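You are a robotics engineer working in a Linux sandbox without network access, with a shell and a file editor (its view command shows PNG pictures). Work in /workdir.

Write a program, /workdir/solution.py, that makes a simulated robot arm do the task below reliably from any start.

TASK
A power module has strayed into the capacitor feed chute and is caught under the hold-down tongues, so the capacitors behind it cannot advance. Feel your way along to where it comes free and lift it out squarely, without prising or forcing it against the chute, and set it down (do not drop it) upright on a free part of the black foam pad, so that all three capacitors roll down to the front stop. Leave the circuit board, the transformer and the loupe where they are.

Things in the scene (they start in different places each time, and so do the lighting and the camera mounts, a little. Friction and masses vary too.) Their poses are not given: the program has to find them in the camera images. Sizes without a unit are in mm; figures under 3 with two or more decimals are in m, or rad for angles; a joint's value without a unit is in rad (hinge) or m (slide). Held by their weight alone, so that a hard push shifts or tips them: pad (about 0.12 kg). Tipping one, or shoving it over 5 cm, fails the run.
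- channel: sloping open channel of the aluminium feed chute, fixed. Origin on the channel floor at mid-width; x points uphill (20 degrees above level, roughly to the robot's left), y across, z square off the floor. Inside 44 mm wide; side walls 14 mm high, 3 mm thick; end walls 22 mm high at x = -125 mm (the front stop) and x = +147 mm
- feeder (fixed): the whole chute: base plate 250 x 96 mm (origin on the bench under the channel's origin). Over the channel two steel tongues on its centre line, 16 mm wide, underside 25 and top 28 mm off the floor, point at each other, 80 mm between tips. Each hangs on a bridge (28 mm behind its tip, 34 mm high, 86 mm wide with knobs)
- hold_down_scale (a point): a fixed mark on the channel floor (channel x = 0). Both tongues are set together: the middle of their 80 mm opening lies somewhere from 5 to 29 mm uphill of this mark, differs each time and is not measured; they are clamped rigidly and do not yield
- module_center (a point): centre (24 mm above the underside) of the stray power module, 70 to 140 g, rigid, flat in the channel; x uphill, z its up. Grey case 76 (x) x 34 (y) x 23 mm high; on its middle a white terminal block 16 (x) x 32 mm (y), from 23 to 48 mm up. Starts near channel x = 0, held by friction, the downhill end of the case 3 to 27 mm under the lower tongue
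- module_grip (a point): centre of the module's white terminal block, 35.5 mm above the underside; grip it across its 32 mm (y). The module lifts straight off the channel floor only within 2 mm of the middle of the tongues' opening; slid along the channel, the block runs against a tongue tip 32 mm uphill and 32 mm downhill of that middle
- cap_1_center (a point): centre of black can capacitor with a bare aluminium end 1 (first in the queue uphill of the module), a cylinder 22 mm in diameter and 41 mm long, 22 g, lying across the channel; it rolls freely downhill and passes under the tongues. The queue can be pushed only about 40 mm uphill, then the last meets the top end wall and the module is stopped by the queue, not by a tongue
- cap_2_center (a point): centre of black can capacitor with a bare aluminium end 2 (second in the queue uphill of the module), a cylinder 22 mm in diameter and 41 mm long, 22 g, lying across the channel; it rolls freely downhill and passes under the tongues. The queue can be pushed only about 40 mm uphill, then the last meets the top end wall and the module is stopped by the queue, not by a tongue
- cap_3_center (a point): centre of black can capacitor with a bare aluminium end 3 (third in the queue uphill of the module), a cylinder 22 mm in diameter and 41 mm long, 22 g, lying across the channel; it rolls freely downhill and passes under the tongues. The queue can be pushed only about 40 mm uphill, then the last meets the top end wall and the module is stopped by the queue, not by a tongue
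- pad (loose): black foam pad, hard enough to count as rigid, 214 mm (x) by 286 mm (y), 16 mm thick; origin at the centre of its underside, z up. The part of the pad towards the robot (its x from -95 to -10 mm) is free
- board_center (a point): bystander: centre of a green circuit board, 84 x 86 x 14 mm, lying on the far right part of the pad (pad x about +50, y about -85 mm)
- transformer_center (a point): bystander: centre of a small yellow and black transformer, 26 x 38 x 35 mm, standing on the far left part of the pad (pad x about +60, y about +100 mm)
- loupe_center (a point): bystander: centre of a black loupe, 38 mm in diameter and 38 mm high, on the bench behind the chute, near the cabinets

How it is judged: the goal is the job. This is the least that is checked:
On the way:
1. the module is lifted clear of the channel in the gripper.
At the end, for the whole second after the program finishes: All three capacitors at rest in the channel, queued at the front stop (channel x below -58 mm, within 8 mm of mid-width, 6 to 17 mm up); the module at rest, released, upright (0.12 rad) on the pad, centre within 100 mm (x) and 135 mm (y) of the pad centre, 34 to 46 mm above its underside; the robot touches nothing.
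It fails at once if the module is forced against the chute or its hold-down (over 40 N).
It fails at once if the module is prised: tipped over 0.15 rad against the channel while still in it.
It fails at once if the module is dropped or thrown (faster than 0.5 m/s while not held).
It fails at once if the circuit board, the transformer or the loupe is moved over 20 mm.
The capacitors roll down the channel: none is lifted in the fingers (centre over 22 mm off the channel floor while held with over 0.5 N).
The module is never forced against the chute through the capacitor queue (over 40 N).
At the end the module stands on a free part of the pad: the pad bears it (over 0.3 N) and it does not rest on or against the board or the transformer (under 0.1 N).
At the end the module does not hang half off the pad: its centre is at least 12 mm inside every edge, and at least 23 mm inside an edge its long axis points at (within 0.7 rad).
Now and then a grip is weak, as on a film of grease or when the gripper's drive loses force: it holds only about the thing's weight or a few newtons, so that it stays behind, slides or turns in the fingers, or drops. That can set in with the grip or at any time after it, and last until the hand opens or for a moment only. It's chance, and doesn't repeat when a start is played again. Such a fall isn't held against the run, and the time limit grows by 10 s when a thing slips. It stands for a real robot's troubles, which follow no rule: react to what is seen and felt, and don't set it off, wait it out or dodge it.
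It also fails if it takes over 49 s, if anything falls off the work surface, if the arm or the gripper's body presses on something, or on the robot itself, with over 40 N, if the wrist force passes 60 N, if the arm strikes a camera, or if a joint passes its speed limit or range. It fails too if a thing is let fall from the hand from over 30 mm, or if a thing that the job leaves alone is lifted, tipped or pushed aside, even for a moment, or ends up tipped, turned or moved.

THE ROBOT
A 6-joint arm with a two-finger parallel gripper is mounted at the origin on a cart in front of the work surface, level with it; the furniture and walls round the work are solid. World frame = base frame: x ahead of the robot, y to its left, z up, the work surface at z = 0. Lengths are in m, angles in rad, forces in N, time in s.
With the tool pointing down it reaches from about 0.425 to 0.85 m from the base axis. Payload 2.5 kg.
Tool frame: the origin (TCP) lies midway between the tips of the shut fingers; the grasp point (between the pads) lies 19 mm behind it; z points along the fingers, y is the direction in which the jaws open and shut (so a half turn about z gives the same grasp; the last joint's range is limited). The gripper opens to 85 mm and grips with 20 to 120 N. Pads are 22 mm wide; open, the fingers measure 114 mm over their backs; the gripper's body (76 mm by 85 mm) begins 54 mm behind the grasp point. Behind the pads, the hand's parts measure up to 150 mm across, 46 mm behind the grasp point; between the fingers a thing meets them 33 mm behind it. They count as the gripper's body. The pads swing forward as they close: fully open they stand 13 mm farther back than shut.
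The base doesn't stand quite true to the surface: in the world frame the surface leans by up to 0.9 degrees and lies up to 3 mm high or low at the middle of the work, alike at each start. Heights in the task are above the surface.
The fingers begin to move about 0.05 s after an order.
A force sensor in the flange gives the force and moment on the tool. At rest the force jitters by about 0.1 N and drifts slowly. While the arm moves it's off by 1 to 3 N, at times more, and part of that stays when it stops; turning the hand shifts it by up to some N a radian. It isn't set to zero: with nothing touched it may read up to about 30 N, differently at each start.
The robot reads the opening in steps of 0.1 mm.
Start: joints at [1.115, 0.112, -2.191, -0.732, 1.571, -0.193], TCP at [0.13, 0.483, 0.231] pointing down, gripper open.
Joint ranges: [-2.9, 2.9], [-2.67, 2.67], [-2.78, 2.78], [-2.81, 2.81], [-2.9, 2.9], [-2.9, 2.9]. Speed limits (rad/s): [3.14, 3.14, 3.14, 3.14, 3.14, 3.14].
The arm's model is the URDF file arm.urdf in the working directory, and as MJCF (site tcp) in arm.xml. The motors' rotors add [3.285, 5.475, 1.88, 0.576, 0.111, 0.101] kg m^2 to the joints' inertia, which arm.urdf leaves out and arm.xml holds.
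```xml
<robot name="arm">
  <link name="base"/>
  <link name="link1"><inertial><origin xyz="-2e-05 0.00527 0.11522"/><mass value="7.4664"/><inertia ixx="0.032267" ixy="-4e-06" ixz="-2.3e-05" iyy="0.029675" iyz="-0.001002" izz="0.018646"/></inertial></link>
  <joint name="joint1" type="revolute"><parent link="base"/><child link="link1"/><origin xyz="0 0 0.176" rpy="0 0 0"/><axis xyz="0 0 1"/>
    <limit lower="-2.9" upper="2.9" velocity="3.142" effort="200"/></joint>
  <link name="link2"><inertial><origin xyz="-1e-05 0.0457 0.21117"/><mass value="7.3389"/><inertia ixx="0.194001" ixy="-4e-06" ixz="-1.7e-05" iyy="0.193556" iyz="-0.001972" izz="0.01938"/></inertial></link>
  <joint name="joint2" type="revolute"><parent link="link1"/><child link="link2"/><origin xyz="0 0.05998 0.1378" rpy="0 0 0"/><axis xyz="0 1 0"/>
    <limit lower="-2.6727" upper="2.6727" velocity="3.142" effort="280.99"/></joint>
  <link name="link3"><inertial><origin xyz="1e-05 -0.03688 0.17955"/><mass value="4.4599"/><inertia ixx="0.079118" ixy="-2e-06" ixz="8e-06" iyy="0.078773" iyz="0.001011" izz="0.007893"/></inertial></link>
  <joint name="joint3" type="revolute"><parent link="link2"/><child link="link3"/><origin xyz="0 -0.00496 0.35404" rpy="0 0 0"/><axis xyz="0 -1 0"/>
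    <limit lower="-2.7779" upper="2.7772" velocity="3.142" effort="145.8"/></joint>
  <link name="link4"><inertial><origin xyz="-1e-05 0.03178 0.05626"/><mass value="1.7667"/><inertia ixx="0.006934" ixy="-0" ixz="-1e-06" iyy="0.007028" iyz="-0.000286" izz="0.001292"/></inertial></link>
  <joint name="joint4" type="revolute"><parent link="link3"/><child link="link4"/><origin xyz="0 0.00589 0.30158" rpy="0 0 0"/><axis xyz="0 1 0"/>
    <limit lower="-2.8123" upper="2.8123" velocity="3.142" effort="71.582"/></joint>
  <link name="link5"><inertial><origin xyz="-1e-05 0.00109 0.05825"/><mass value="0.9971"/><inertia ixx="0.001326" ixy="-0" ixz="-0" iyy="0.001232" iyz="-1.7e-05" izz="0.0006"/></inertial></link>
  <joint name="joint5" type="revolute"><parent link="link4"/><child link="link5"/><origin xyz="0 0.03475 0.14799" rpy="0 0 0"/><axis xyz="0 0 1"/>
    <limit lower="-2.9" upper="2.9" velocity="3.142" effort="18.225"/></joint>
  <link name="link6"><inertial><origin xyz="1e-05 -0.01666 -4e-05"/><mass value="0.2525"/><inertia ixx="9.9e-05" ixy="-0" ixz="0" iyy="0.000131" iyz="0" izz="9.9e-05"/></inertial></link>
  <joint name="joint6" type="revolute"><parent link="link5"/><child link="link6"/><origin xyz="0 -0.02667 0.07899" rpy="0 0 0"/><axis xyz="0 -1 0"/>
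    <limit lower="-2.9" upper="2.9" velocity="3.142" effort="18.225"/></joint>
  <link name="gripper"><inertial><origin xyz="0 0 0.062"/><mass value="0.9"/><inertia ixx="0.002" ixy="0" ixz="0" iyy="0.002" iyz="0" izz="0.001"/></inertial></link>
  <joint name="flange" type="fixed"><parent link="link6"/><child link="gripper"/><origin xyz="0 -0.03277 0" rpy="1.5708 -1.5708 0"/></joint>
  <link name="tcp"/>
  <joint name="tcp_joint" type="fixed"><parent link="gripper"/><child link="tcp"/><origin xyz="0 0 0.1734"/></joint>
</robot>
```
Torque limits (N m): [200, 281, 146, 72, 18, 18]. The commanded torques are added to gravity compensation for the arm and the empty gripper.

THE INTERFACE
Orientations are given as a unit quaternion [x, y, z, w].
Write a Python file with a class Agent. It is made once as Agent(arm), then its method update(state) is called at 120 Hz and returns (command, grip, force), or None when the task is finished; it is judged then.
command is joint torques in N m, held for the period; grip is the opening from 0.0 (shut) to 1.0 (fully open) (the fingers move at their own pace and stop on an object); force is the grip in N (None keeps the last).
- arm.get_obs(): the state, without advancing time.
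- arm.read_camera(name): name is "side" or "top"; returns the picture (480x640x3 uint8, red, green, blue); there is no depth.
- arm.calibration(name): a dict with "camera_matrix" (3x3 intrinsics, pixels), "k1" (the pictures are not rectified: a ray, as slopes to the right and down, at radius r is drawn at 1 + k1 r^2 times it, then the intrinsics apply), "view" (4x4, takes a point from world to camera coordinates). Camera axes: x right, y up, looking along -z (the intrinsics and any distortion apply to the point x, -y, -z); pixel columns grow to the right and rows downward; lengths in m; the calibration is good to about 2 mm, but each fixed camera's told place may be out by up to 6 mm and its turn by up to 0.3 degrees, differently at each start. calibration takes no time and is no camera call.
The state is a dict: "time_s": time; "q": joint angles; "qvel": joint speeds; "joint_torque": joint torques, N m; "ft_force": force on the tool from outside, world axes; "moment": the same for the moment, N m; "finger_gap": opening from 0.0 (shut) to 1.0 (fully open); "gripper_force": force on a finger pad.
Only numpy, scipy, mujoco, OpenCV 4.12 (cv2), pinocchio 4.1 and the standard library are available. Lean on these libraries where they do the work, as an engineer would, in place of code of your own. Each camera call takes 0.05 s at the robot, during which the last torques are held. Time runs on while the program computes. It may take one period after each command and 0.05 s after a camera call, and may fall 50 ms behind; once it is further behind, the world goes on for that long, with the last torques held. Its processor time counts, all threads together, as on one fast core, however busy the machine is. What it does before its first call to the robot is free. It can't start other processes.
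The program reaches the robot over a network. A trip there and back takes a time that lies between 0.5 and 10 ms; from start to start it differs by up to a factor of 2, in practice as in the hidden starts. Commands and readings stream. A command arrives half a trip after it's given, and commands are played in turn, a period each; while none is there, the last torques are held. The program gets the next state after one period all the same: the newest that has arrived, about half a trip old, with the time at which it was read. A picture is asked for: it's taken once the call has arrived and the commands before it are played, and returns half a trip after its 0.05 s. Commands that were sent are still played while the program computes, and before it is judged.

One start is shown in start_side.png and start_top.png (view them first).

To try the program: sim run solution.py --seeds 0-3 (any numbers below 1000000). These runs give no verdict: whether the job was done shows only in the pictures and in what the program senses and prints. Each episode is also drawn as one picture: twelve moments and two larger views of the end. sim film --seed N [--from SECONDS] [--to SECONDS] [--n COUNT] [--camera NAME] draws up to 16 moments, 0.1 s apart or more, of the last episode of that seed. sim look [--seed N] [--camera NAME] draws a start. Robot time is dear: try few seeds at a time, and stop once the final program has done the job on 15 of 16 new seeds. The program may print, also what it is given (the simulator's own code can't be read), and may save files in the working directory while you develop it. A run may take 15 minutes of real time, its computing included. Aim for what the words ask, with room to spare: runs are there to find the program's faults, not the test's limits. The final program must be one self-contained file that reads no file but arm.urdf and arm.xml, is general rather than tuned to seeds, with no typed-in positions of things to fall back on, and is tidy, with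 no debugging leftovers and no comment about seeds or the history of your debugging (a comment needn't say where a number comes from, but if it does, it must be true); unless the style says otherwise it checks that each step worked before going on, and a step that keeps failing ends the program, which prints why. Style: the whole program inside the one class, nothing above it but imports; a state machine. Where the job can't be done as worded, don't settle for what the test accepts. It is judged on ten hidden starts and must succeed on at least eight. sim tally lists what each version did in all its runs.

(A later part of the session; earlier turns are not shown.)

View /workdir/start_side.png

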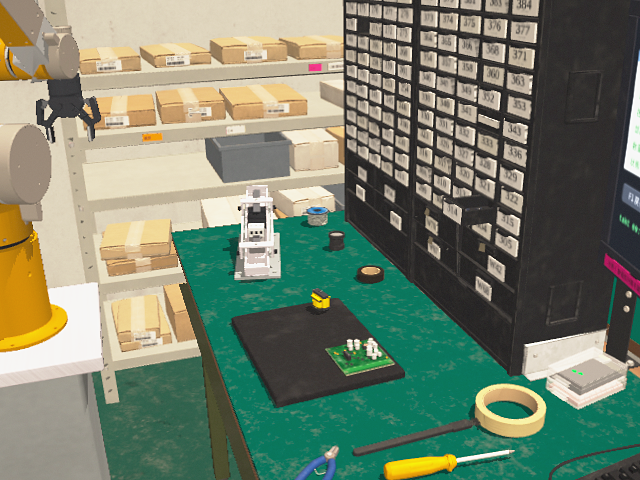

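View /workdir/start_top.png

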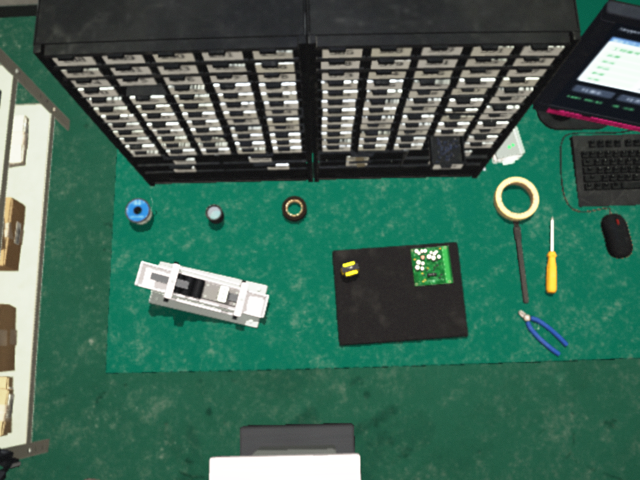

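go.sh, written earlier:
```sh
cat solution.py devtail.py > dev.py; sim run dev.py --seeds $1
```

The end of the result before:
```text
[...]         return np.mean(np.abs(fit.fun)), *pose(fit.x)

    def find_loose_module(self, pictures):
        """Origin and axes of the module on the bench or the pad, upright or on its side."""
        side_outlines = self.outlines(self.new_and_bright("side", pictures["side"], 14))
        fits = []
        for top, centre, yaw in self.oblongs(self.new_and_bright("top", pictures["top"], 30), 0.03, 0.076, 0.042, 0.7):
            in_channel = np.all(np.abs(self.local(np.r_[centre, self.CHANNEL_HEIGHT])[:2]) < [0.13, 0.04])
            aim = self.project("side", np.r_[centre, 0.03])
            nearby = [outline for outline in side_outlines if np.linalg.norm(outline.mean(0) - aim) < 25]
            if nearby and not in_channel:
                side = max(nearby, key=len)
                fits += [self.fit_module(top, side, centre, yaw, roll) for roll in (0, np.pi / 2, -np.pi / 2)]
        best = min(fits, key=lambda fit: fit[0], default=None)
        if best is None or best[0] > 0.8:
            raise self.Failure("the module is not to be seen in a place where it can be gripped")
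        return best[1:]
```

```bash
cd /workdir; python - <<'E'
s=open('solution.py').read()
def rep(a,b,n=1):
    global s
    assert s.count(a)==n,(a,s.count(a)); s=s.replace(a,b)
def between(a,b,new):
    global s
    i=s.index(a);j=s.index(b,i);s=s[:i]+new+s[j:]
between("        if (yield from self.try_move(self.standing + 0.012","        yield from self.release()",'''        if not (yield from self.try_move(self.standing + 0.012 * self.UP, force=6.0, speed=0.05)):
            yield from self.move(self.tcp + 0.003 * self.UP)
        if not (yield from self.feel(-self.UP, self.goal[2] - self.standing[2] + 0.014)):
            print("The pad was not felt at its height: the module slides in the fingers.")
''')
rep('''            queue_held_back = self.local(self.tcp)[2] < self.GRIP_HEIGHT + 0.010
            if self.state in ("find_stop", "centre", "lift") and queue_held_back:
''','''            if self.state in ("find_stop", "centre", "lift"):
''')
rep('0.004 * x, "put_back")','0.004 * x)');rep('0.002), "put_back")','0.002))');rep("def slide(self, shift, remedy)","def slide(self, shift)");rep('jams in the channel", remedy)','jams in the channel", "put_back")')
rep('''    def give_way(self):
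''','''    def give_way(self):
        """Let the goal drift with any load across the channel that stands out of the sensor's noise."""
''')
rep('''        found = self.oblongs(cv2.morphologyEx(black, cv2.MORPH_OPEN, np.ones((5, 5))), self.PAD_TOP, 0.286, 0.214, 0.15)
''','''        solid = cv2.morphologyEx(black, cv2.MORPH_OPEN, np.ones((5, 5)))
        found = self.oblongs(solid, self.PAD_TOP, length=0.286, width=0.214, tolerance=0.15)
''')
rep("self.not_green(picture), 0.04, 0.29, 0.105, 1.0)","self.not_green(picture), 0.04, length=0.29, width=0.105, tolerance=1.0)")
rep('''        for outline, centre, yaw in self.oblongs(self.not_green(picture), 0.04, length=0.29, width=0.105, tolerance=1.0):
''','''        mask = self.not_green(picture)
        for outline, centre, yaw in self.oblongs(mask, 0.04, length=0.29, width=0.105, tolerance=1.0):
''')
rep('''        for top, centre, yaw in self.oblongs(self.new_and_bright("top", pictures["top"], 30), 0.03, 0.076, 0.042, 0.7):
''','''        mask = self.new_and_bright("top", pictures["top"], 30)
        for top, centre, yaw in self.oblongs(mask, 0.03, length=0.076, width=0.042, tolerance=0.7):
''')
rep('''    def chute_boxes(self, x, y, yaw, middle=0.017):
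''','''    def chute_boxes(self, x, y, yaw):
        """Base plate, channel, end walls, side rails and bridges, the last in the middle of their range."""
        middle = 0.017
''')
between("        case = self.box((-1, 1)","        return origin +",'''        case = self.box((-1, 1), (-1, 1), (0, self.CASE_TOP))
        block = self.box((-1, 1), (-1, 1), (self.CASE_TOP, self.BLOCK_TOP))
        case[:, :2] *= self.CASE_HALF_LENGTH, self.CASE_HALF_WIDTH
        block[:, :2] *= self.BLOCK_HALF_LENGTH, self.BLOCK_WIDTH / 2
''')
rep("        self.obs = obs\n","        self.obs = obs\n")
open('solution.py','w').write(s)

from plot import *
import glob
W=[]
for f in glob.glob('old/*.pkl')+glob.glob('logs/*.pkl'):
    D,L,G=load(f);g=G('goal');F=G('ft_force');v=np.linalg.norm(np.diff(g,axis=0),axis=1)*120
    for i in range(1,len(F)): F[i]=F[i-1]+.5*(F[i]-F[i-1])
    k=np.flatnonzero(np.diff(np.r_[0,abs(v-.015)<1e-5,0])).reshape(-1,2)
    for a,b in k:
        if b-a>60 and L[a]['state'] in('survey','set_down'):
            d=g[b]-g[a];d/=np.linalg.norm(d);W.append(((F[a-12]-F[a:b-40])@d).max())
print(len(W),np.percentile(W,[50,90,100]))
E
awk 'length>120{print FNR": "length}' solution.py; python tm.py old/561_111.pkl old/559_103.pkl
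```

```text
83 [0.53484873 0.88073553 1.20491177]
old/561_111.pkl (np.float64(-0.1243), np.float64(-0.08119999999999997)) -0.07619999999999984 True
[-0.0534  0.0275] 1.0
old/559_103.pkl (np.float64(-0.1238), np.float64(-0.07069999999999996)) -0.06669999999999983 True
[-0.0525  0.0295] 1.0
```

```bash
cd /workdir; sim run solution.py --seeds 100-107
```

```text
seed 100: ran (39.08 s)
  peaks (forces smoothed over 0.04 s; joint_speed as a share of its limit): {'wrist_N': 6.54, 'joint_speed': 0.41}
  printed:
    Setback in state 'find_stop': the grip has lost its force.
    Setback in state 'find_stop': no firm stop at the tongue, so the grip slips.
    The module stands on the pad and the capacitors are at the front stop.
seed 101: ran (23.97 s, 0.06 s of it while the program computed)
  peaks (forces smoothed over 0.04 s; joint_speed as a share of its limit): {'wrist_N': 7.33, 'joint_speed': 0.49}
  printed:
    The module stands on the pad and the capacitors are at the front stop.
seed 102: ran (24.63 s)
  peaks (forces smoothed over 0.04 s; joint_speed as a share of its limit): {'wrist_N': 7.07, 'joint_speed': 0.44}
  printed:
    The module stands on the pad and the capacitors are at the front stop.
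seed 103: ran (24.6 s)
  peaks (forces smoothed over 0.04 s; joint_speed as a share of its limit): {'wrist_N': 6.42, 'joint_speed': 0.59}
  printed:
    The module stands on the pad and the capacitors are at the front stop.
seed 104: ran (23.53 s)
  peaks (forces smoothed over 0.04 s; joint_speed as a share of its limit): {'wrist_N': 6.71, 'joint_speed': 0.38}
  printed:
    The module stands on the pad and the capacitors are at the front stop.
seed 105: ran (25.0 s)
  peaks (forces smoothed over 0.04 s; joint_speed as a share of its limit): {'wrist_N': 7.22, 'joint_speed': 0.46}
  printed:
    The module stands on the pad and the capacitors are at the front stop.
seed 106: ran (24.08 s)
  peaks (forces smoothed over 0.04 s; joint_speed as a share of its limit): {'wrist_N': 7.39, 'joint_speed': 0.46}
  printed:
    The module stands on the pad and the capacitors are at the front stop.
seed 107: ran (24.16 s)
  peaks (forces smoothed over 0.04 s; joint_speed as a share of its limit): {'wrist_N': 6.77, 'joint_speed': 0.54}
  printed:
    The module stands on the pad and the capacitors are at the front stop.
seed 100 drawn, picture: /workdir/pics/film_44_100.png
seed 101 drawn, picture: /workdir/pics/film_44_101.png
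seed 102 drawn, picture: /workdir/pics/film_44_102.png
seed 103 drawn, picture: /workdir/pics/film_44_103.png
seed 104 drawn, picture: /workdir/pics/film_44_104.png
seed 105 drawn, picture: /workdir/pics/film_44_105.png
seed 106 drawn, picture: /workdir/pics/film_44_106.png
seed 107 drawn, picture: /workdir/pics/film_44_107.png
8 run
```

```bash
cd /workdir; sim run solution.py --seeds 108-115 | grep -v drawn; python - <<'E'
import cv2,glob,numpy as np
T=[]
for s in range(100,116):
    I=cv2.imread(glob.glob(f'pics/film_*_{s}.png')[0]);c=cv2.convertScaleAbs(np.hstack([I[845:1015,100:470],I[830:1040,770:1010][20:190]]),alpha=1.5)
    c=cv2.resize(c,None,fx=1.4,fy=1.4,interpolation=cv2.INTER_CUBIC);cv2.putText(c,str(s),(5,20),0,.7,(0,255,255),2);T.append(c)
cv2.imwrite('/tmp/A.png',np.vstack([np.hstack(T[i:i+2]) for i in range(0,16,2)]))
E
```

View /tmp/A.png

```text
seed 108: ran (31.19 s)
  peaks (forces smoothed over 0.04 s; joint_speed as a share of its limit): {'wrist_N': 6.87, 'joint_speed': 0.43}
  printed:
    Setback in state 'find_stop': the grip has lost its force.
    The module stands on the pad and the capacitors are at the front stop.
seed 109: ran (23.77 s, 0.07 s of it while the program computed)
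  peaks (forces smoothed over 0.04 s; joint_speed as a share of its limit): {'wrist_N': 7.3, 'joint_speed': 0.44}
  printed:
    The module stands on the pad and the capacitors are at the front stop.
seed 110: ran (23.47 s)
  peaks (forces smoothed over 0.04 s; joint_speed as a share of its limit): {'wrist_N': 7.06, 'joint_speed': 0.47}
  printed:
    The module stands on the pad and the capacitors are at the front stop.
seed 111: ran (30.9 s)
  peaks (forces smoothed over 0.04 s; joint_speed as a share of its limit): {'wrist_N': 7.0, 'joint_speed': 0.55}
  printed:
    Setback in state 'find_stop': the grip has lost its force.
    The module stands on the pad and the capacitors are at the front stop.
seed 112: ran (24.3 s)
  peaks (forces smoothed over 0.04 s; joint_speed as a share of its limit): {'wrist_N': 7.29, 'joint_speed': 0.39}
  printed:
    The module stands on the pad and the capacitors are at the front stop.
seed 113: ran (24.29 s)
  peaks (forces smoothed over 0.04 s; joint_speed as a share of its limit): {'wrist_N': 7.06, 'joint_speed': 0.54}
  printed:
    The module stands on the pad and the capacitors are at the front stop.
seed 114: stopped at 49.00 s: out of time (49.0 s)
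  peaks (forces smoothed over 0.04 s; joint_speed as a share of its limit): {'wrist_N': 6.56, 'joint_speed': 0.54}
  printed:
    Setback in state 'pick_off': the fingers did not close on the module as expected.
    Setback in state 'pick_off': the fingers did not close on the module as expected.
    Setback in state 'pick_off': the fingers did not close on the module as expected.
seed 115: ran (24.02 s)
  peaks (forces smoothed over 0.04 s; joint_speed as a share of its limit): {'wrist_N': 6.95, 'joint_speed': 0.55}
  printed:
    The module stands on the pad and the capacitors are at the front stop.
8 run
```

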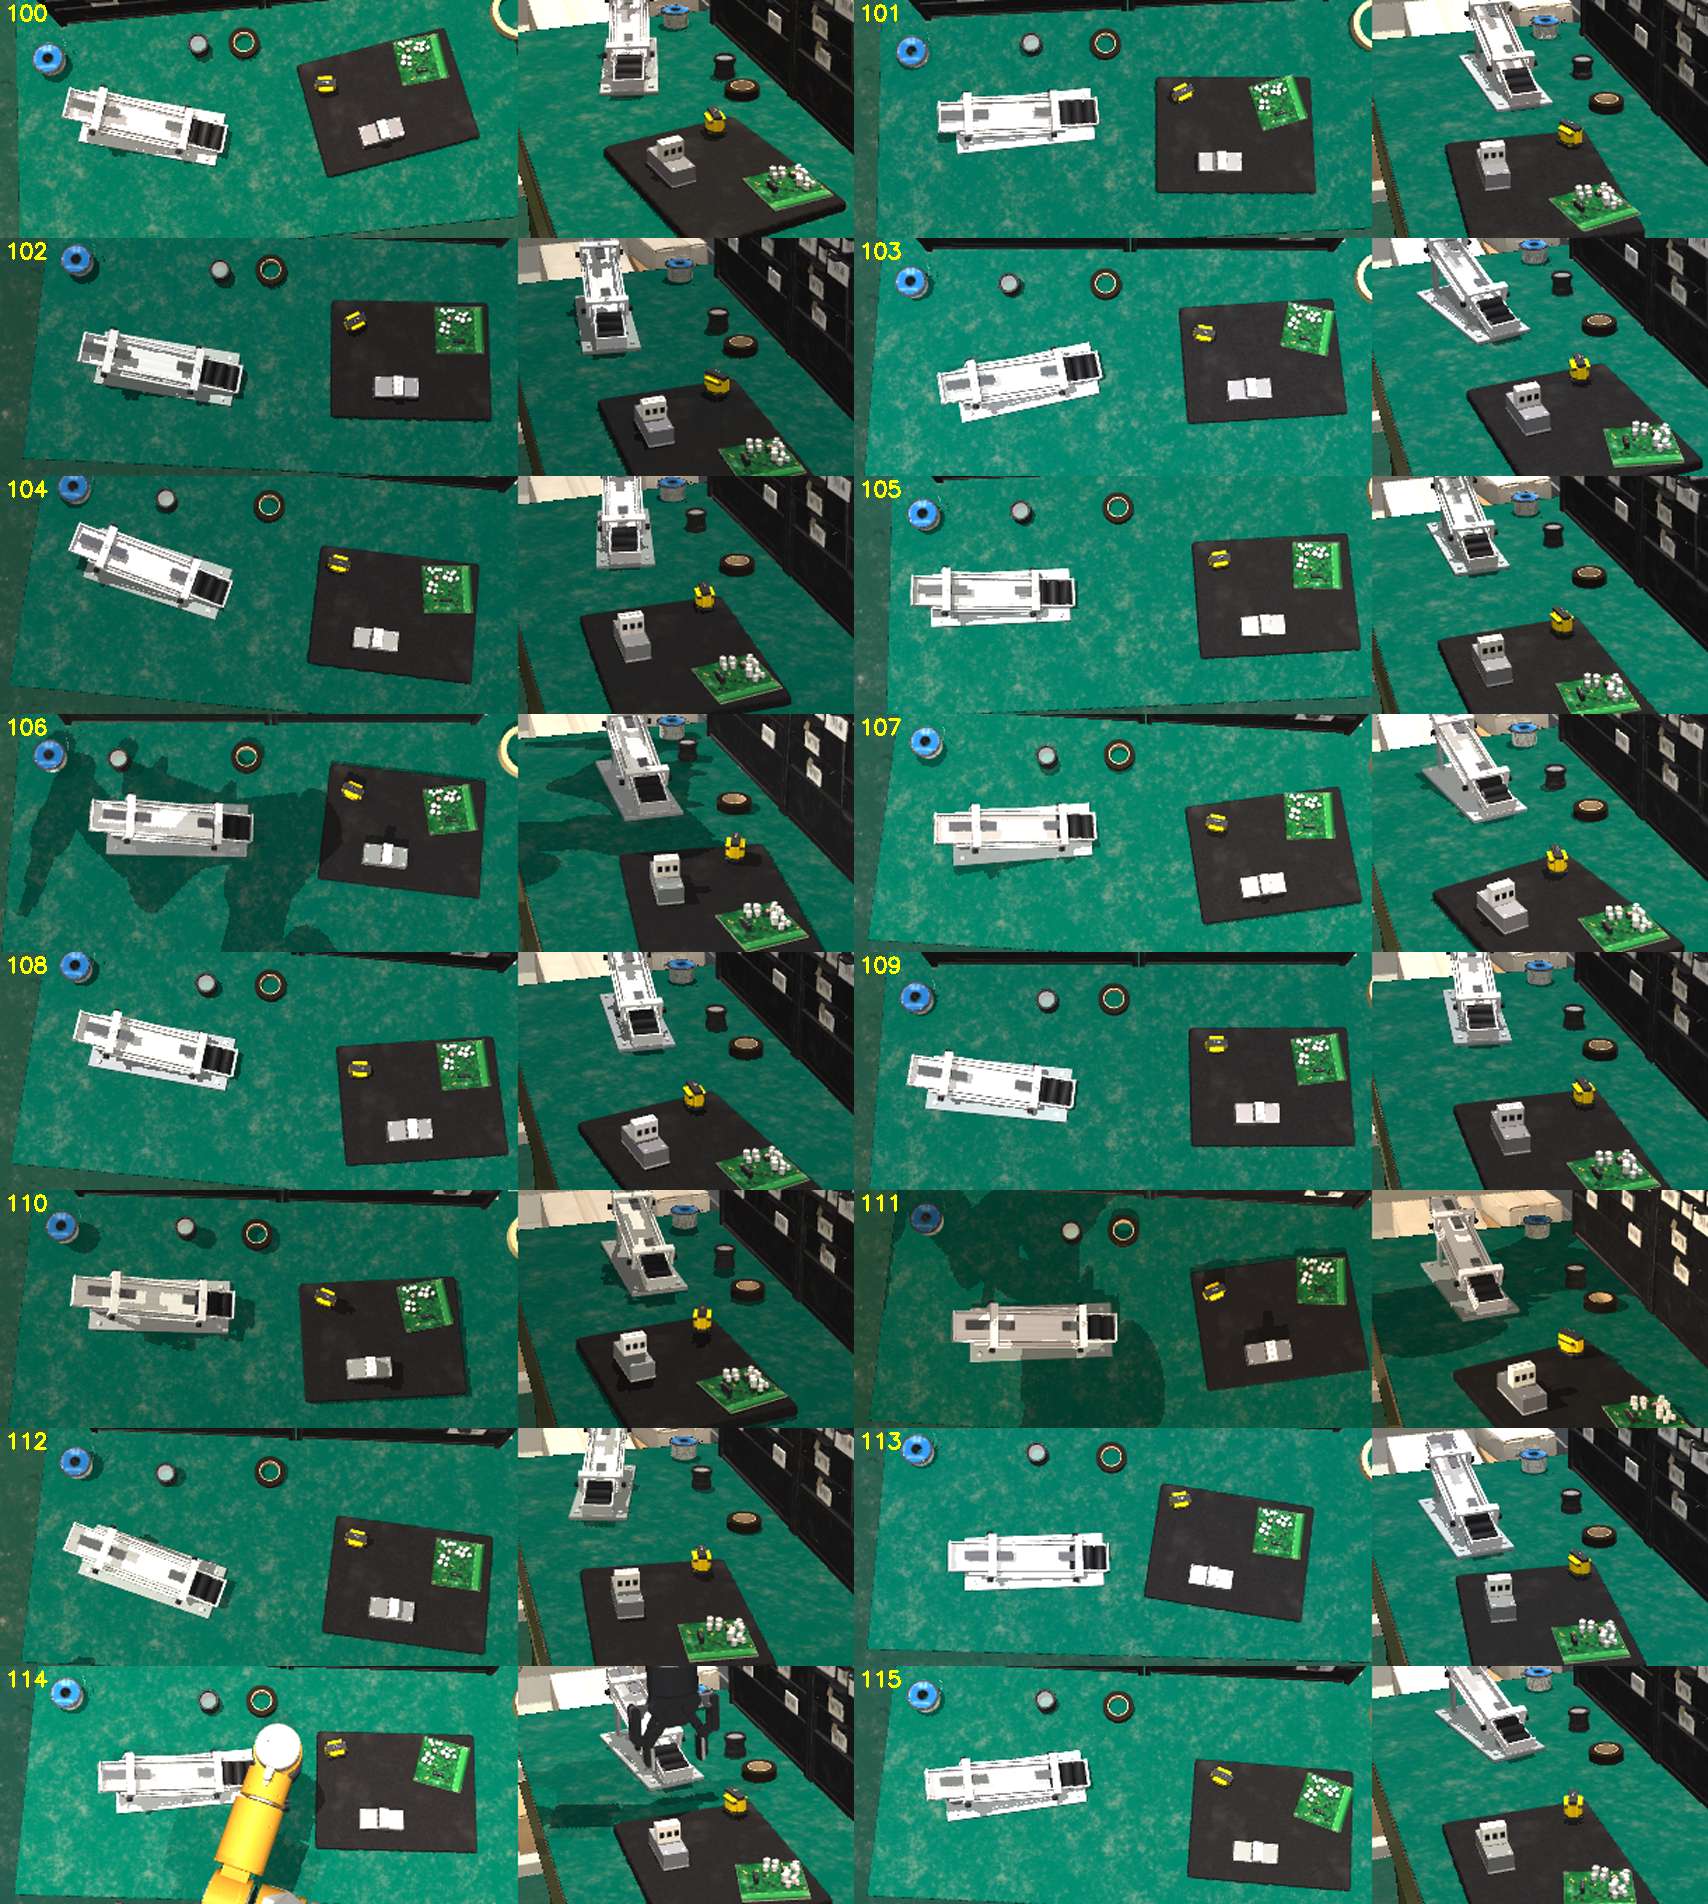

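```bash
cd /workdir; python - <<'E'
s=open('solution.py').read()
def rep(a,b,n=1):
    global s
    assert s.count(a)==n,(a,s.count(a)); s=s.replace(a,b)
def between(a,b,new):
    global s
    i=s.index(a);j=s.index(b,i);s=s[:i]+new+s[j:]
between("        self.module_x, self.perch = self.find_module_at_chute(pictures)","        if np.hypot(*self.module_origin",'''        loose = self.find_loose_module(pictures)
        if loose is None:
            self.module_x, self.perch = self.find_module_at_chute(pictures)
            if self.module_x is None and self.perch is None:
                raise self.Failure("the module is not to be seen in a place where it can be gripped")
            return "grip" if self.perch is None else "pick_off"
        self.module_origin, self.module_axes = loose
''')
rep('''        if best is None or best[0] > 0.8:
            raise self.Failure("the module is not to be seen in a place where it can be gripped")
        return best[1:]''','''        return best[1:] if best is not None and best[0] < 0.8 else None''')
rep('on the bench or the pad, upright or on its side."""','on the bench or the pad, upright or on its side; else None."""')
open('solution.py','w').write(s)
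E
sh go.sh 114 | grep -v "\] [a-z_]*$"; cat > ta.py <<'E'
exec(open('tv.py').read().split('for k')[0])
for f in sorted(glob.glob('old/*.pkl')+glob.glob('logs/*.pkl')):
    D=pickle.load(open(f,'rb'));P=D['pics']
    if P[1][1]!='side':continue
    a=Agent(Arm({n:(None,c) for n,c in D['cams'].items()}));a.__dict__.update(D['v']);a.first_pictures={p[1]:p[2] for p in P[:2]}
    a.side_error=a.find_wire_holes(P[1][2],a.HOLE_HEIGHT)-[a.middle-.04,0];o=[]
    for i in range(2,len(P)-2,2):
        pics={p[1]:p[2] for p in P[i:i+2]};l=a.find_loose_module(pics);c=a.find_module_at_chute(pics)
        o.append(('-' if l is None else 'up' if l[1][2,2]>.5 else 'side')+'/'+('floor' if c[0] is not None else 'perch' if c[1] is not None else '-'))
    print(f,o)
E
python ta.py
```

```text
seed 114: ran (23.31 s, 0.05 s of it while the program computed)
  peaks (forces smoothed over 0.04 s; joint_speed as a share of its limit): {'wrist_N': 6.56, 'joint_speed': 0.54}
  printed:
    The module stands on the pad and the capacitors are at the front stop.
    logs/535_89.pkl [7.0218 3.9025 4.1844] mid 27.3 stop err 0.5 [-0.0515  0.0264]
seed 114 drawn, picture: /workdir/pics/film_53_114.png
1 run
logs/492_129.pkl ['up/-']
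logs/510_179.pkl ['up/-']
logs/528_118.pkl ['up/-', 'up/-']
logs/535_89.pkl ['up/perch']
logs/539_166.pkl ['up/-', 'up/-']
logs/545_99.pkl ['side/-']
logs/548_123.pkl ['-/floor', 'up/-', 'up/-']
logs/557_168.pkl ['up/-']
old/492_129.pkl ['up/-', 'up/-']
old/497_99.pkl ['up/-']
old/510_179.pkl ['-/perch', 'up/-']
old/514_177.pkl ['up/-']
old/515_112.pkl ['-/floor', 'up/-']
old/524_183.pkl ['up/-']
old/530_113.pkl ['up/-']
old/537_171.pkl ['up/-']
old/539_166.pkl ['side/-']
old/547_160.pkl ['up/-']
old/548_123.pkl ['side/-']
old/552_132.pkl ['up/-']
old/557_168.pkl ['-/floor', 'up/-']
old/559_103.pkl ['up/-']
old/561_111.pkl ['up/-']
```

```bash
cd /workdir; sim run solution.py --seeds 200-207 | grep -v drawn
```

```text
seed 200: ran (23.87 s)
  peaks (forces smoothed over 0.04 s; joint_speed as a share of its limit): {'wrist_N': 7.03, 'joint_speed': 0.4}
  printed:
    The module stands on the pad and the capacitors are at the front stop.
seed 201: ran (24.25 s)
  peaks (forces smoothed over 0.04 s; joint_speed as a share of its limit): {'wrist_N': 7.15, 'joint_speed': 0.48}
  printed:
    The module stands on the pad and the capacitors are at the front stop.
seed 202: ran (24.22 s)
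  peaks (forces smoothed over 0.04 s; joint_speed as a share of its limit): {'wrist_N': 6.9, 'joint_speed': 0.54}
  printed:
    The module stands on the pad and the capacitors are at the front stop.
seed 203: ran (24.1 s, 0.05 s of it while the program computed)
  peaks (forces smoothed over 0.04 s; joint_speed as a share of its limit): {'wrist_N': 6.96, 'joint_speed': 0.41}
  printed:
    The module stands on the pad and the capacitors are at the front stop.
seed 204: ran (24.37 s)
  peaks (forces smoothed over 0.04 s; joint_speed as a share of its limit): {'wrist_N': 6.98, 'joint_speed': 0.4}
  printed:
    The module stands on the pad and the capacitors are at the front stop.
seed 205: ran (24.38 s)
  peaks (forces smoothed over 0.04 s; joint_speed as a share of its limit): {'wrist_N': 7.32, 'joint_speed': 0.4}
  printed:
    The module stands on the pad and the capacitors are at the front stop.
seed 206: ran (24.06 s)
  peaks (forces smoothed over 0.04 s; joint_speed as a share of its limit): {'wrist_N': 7.08, 'joint_speed': 0.43}
  printed:
    The module stands on the pad and the capacitors are at the front stop.
seed 207: ran (23.57 s)
  peaks (forces smoothed over 0.04 s; joint_speed as a share of its limit): {'wrist_N': 6.8, 'joint_speed': 0.53}
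  printed:
    The module stands on the pad and the capacitors are at the front stop.
8 run
```

```bash
cd /workdir; sim run solution.py --seeds 208-215 | grep -v drawn; python - <<'E'
import cv2,glob,numpy as np
T=[]
for s in range(200,216):
    I=cv2.imread(glob.glob(f'pics/film_*_{s}.png')[0]);c=cv2.convertScaleAbs(np.hstack([I[845:1015,100:470],I[830:1040,770:1010][20:190]]),alpha=1.5)
    c=cv2.resize(c,None,fx=1.4,fy=1.4,interpolation=cv2.INTER_CUBIC);cv2.putText(c,str(s),(5,20),0,.7,(0,255,255),2);T.append(c)
cv2.imwrite('/tmp/A.png',np.vstack([np.hstack(T[i:i+2]) for i in range(0,16,2)]))
E
sim tally; grep -n "print(\|seed" solution.py
```

View /tmp/A.png

```text
seed 208: ran (24.21 s)
  peaks (forces smoothed over 0.04 s; joint_speed as a share of its limit): {'wrist_N': 6.93, 'joint_speed': 0.47}
  printed:
    The module stands on the pad and the capacitors are at the front stop.
seed 209: ran (23.73 s)
  peaks (forces smoothed over 0.04 s; joint_speed as a share of its limit): {'wrist_N': 6.9, 'joint_speed': 0.4}
  printed:
    The module stands on the pad and the capacitors are at the front stop.
seed 210: ran (23.01 s)
  peaks (forces smoothed over 0.04 s; joint_speed as a share of its limit): {'wrist_N': 6.31, 'joint_speed': 0.5}
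  printed:
    The grip sags in state 'let_queue_down': gripping harder.
    The module stands on the pad and the capacitors are at the front stop.
seed 211: ran (23.55 s)
  peaks (forces smoothed over 0.04 s; joint_speed as a share of its limit): {'wrist_N': 7.54, 'joint_speed': 0.53}
  printed:
    The module stands on the pad and the capacitors are at the front stop.
seed 212: ran (24.04 s)
  peaks (forces smoothed over 0.04 s; joint_speed as a share of its limit): {'wrist_N': 6.81, 'joint_speed': 0.55}
  printed:
    The grip sags in state 'let_queue_down': gripping harder.
    The module stands on the pad and the capacitors are at the front stop.
seed 213: ran (23.91 s)
  peaks (forces smoothed over 0.04 s; joint_speed as a share of its limit): {'wrist_N': 7.11, 'joint_speed': 0.45}
  printed:
    The module stands on the pad and the capacitors are at the front stop.
seed 214: ran (23.45 s)
  peaks (forces smoothed over 0.04 s; joint_speed as a share of its limit): {'wrist_N': 7.07, 'joint_speed': 0.6}
  printed:
    The module stands on the pad and the capacitors are at the front stop.
seed 215: ran (24.15 s)
  peaks (forces smoothed over 0.04 s; joint_speed as a share of its limit): {'wrist_N': 7.05, 'joint_speed': 0.55}
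  printed:
    The module stands on the pad and the capacitors are at the front stop.
8 run
versions 1-9: 25 runs
version 10, inj.py: 1 runs, on seeds 14; peak wrist force 7 N, highest fall 62 mm, largest shift of a thing to be left alone 0 mm
version 11, inj.py: 1 runs, on seeds 15; peak wrist force 7 N, highest fall 52 mm, largest shift of a thing to be left alone 0 mm
version 12, dev.py: 3 runs, on seeds 11-13; peak wrist force 7 N, highest fall 3 mm, largest shift of a thing to be left alone 0 mm
version 13, inj.py: 1 runs, on seeds 14; peak wrist force 7 N, highest fall 55 mm, largest shift of a thing to be left alone 0 mm
version 14, inj.py: 1 runs, on seeds 15; peak wrist force 7 N, highest fall 52 mm, largest shift of a thing to be left alone 0 mm
version 15, inj.py: 1 runs, on seeds 16; peak wrist force 7 N, highest fall 27 mm, largest shift of a thing to be left alone 0 mm
version 16, inj.py: 1 runs, on seeds 17; peak wrist force 30 N, highest fall 22 mm, largest shift of a thing to be left alone 0 mm
version 17, inj.py: 1 runs, on seeds 17; peak wrist force 7 N, highest fall 26 mm, largest shift of a thing to be left alone 0 mm
version 18, inj.py: 1 runs, on seeds 17; peak wrist force 28 N, highest fall 2 mm, largest shift of a thing to be left alone 0 mm
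version 19, solution.py: 16 runs, on seeds 100-115; peak wrist force 7 N, highest fall 3 mm, largest shift of a thing to be left alone 0 mm
version 20, dev.py: 1 runs, on seeds 114; peak wrist force 7 N, highest fall 2 mm, largest shift of a thing to be left alone 0 mm
version 21, solution.py as it stands: 16 runs, on seeds 200-215; peak wrist force 8 N, highest fall 3 mm, largest shift of a thing to be left alone 0 mm
96:                print(f"Setback in state '{self.state}': {setback}.")
99:                print(f"Gave up in state '{self.state}': {failure}.")
116:                print(f"The grip sags in state '{self.state}': gripping harder.")
247:            print("The pad was not felt at its height: the module slides in the fingers.")
277:        print("The module stands on the pad and the capacitors are at the front stop.")
```

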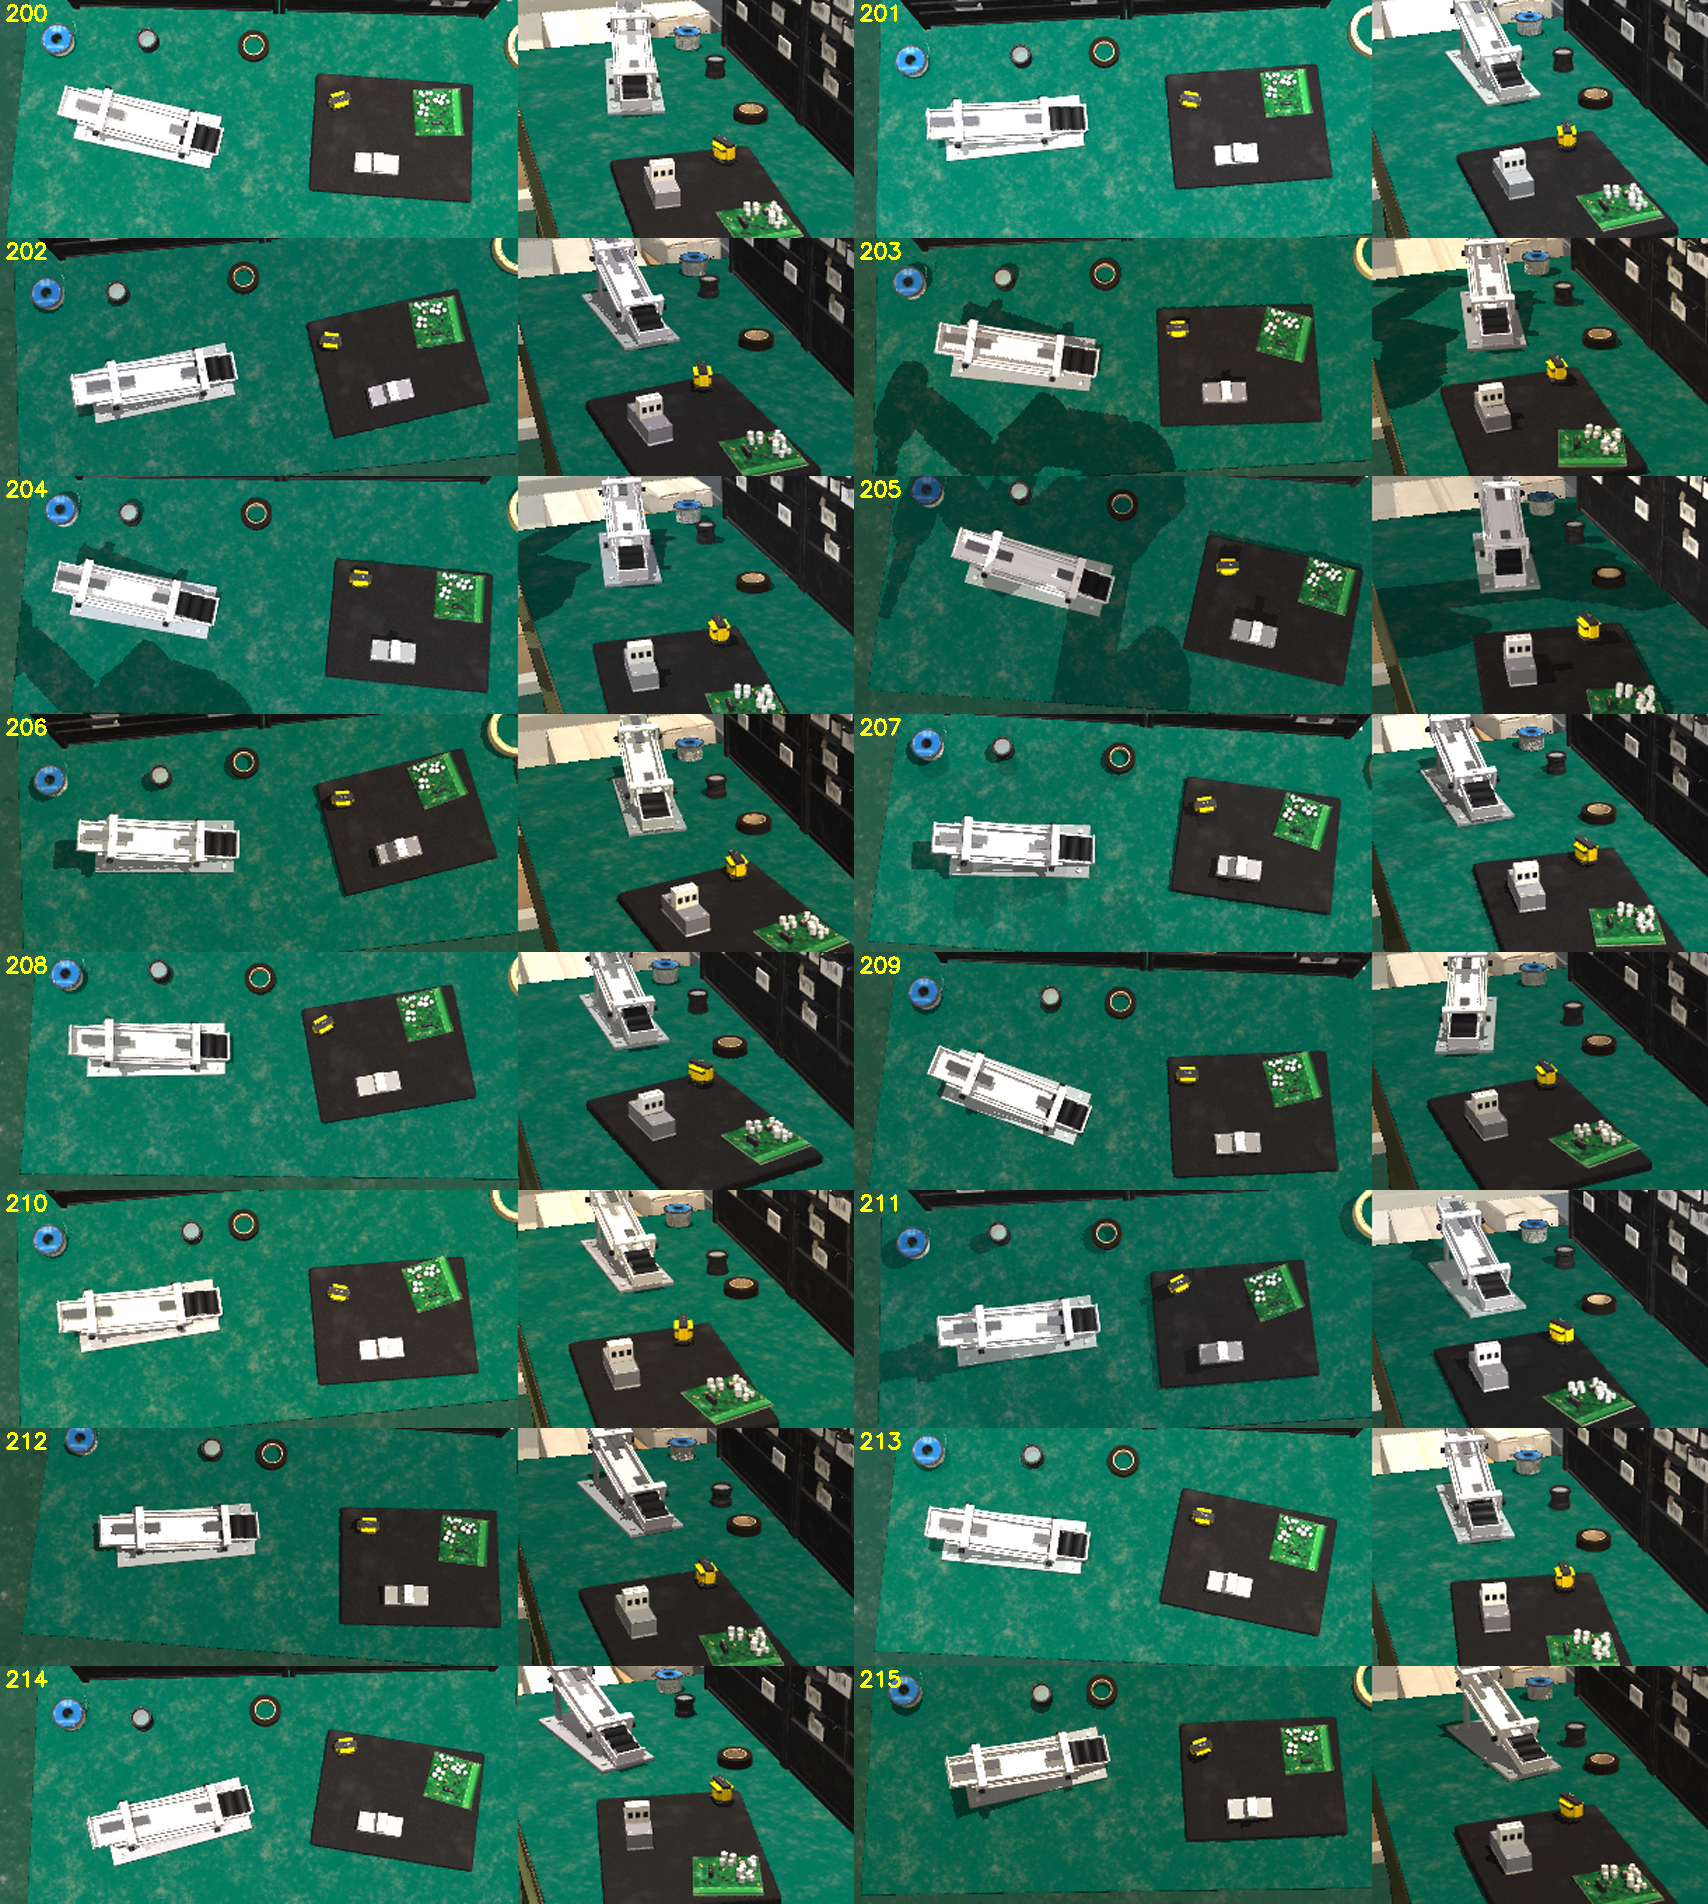

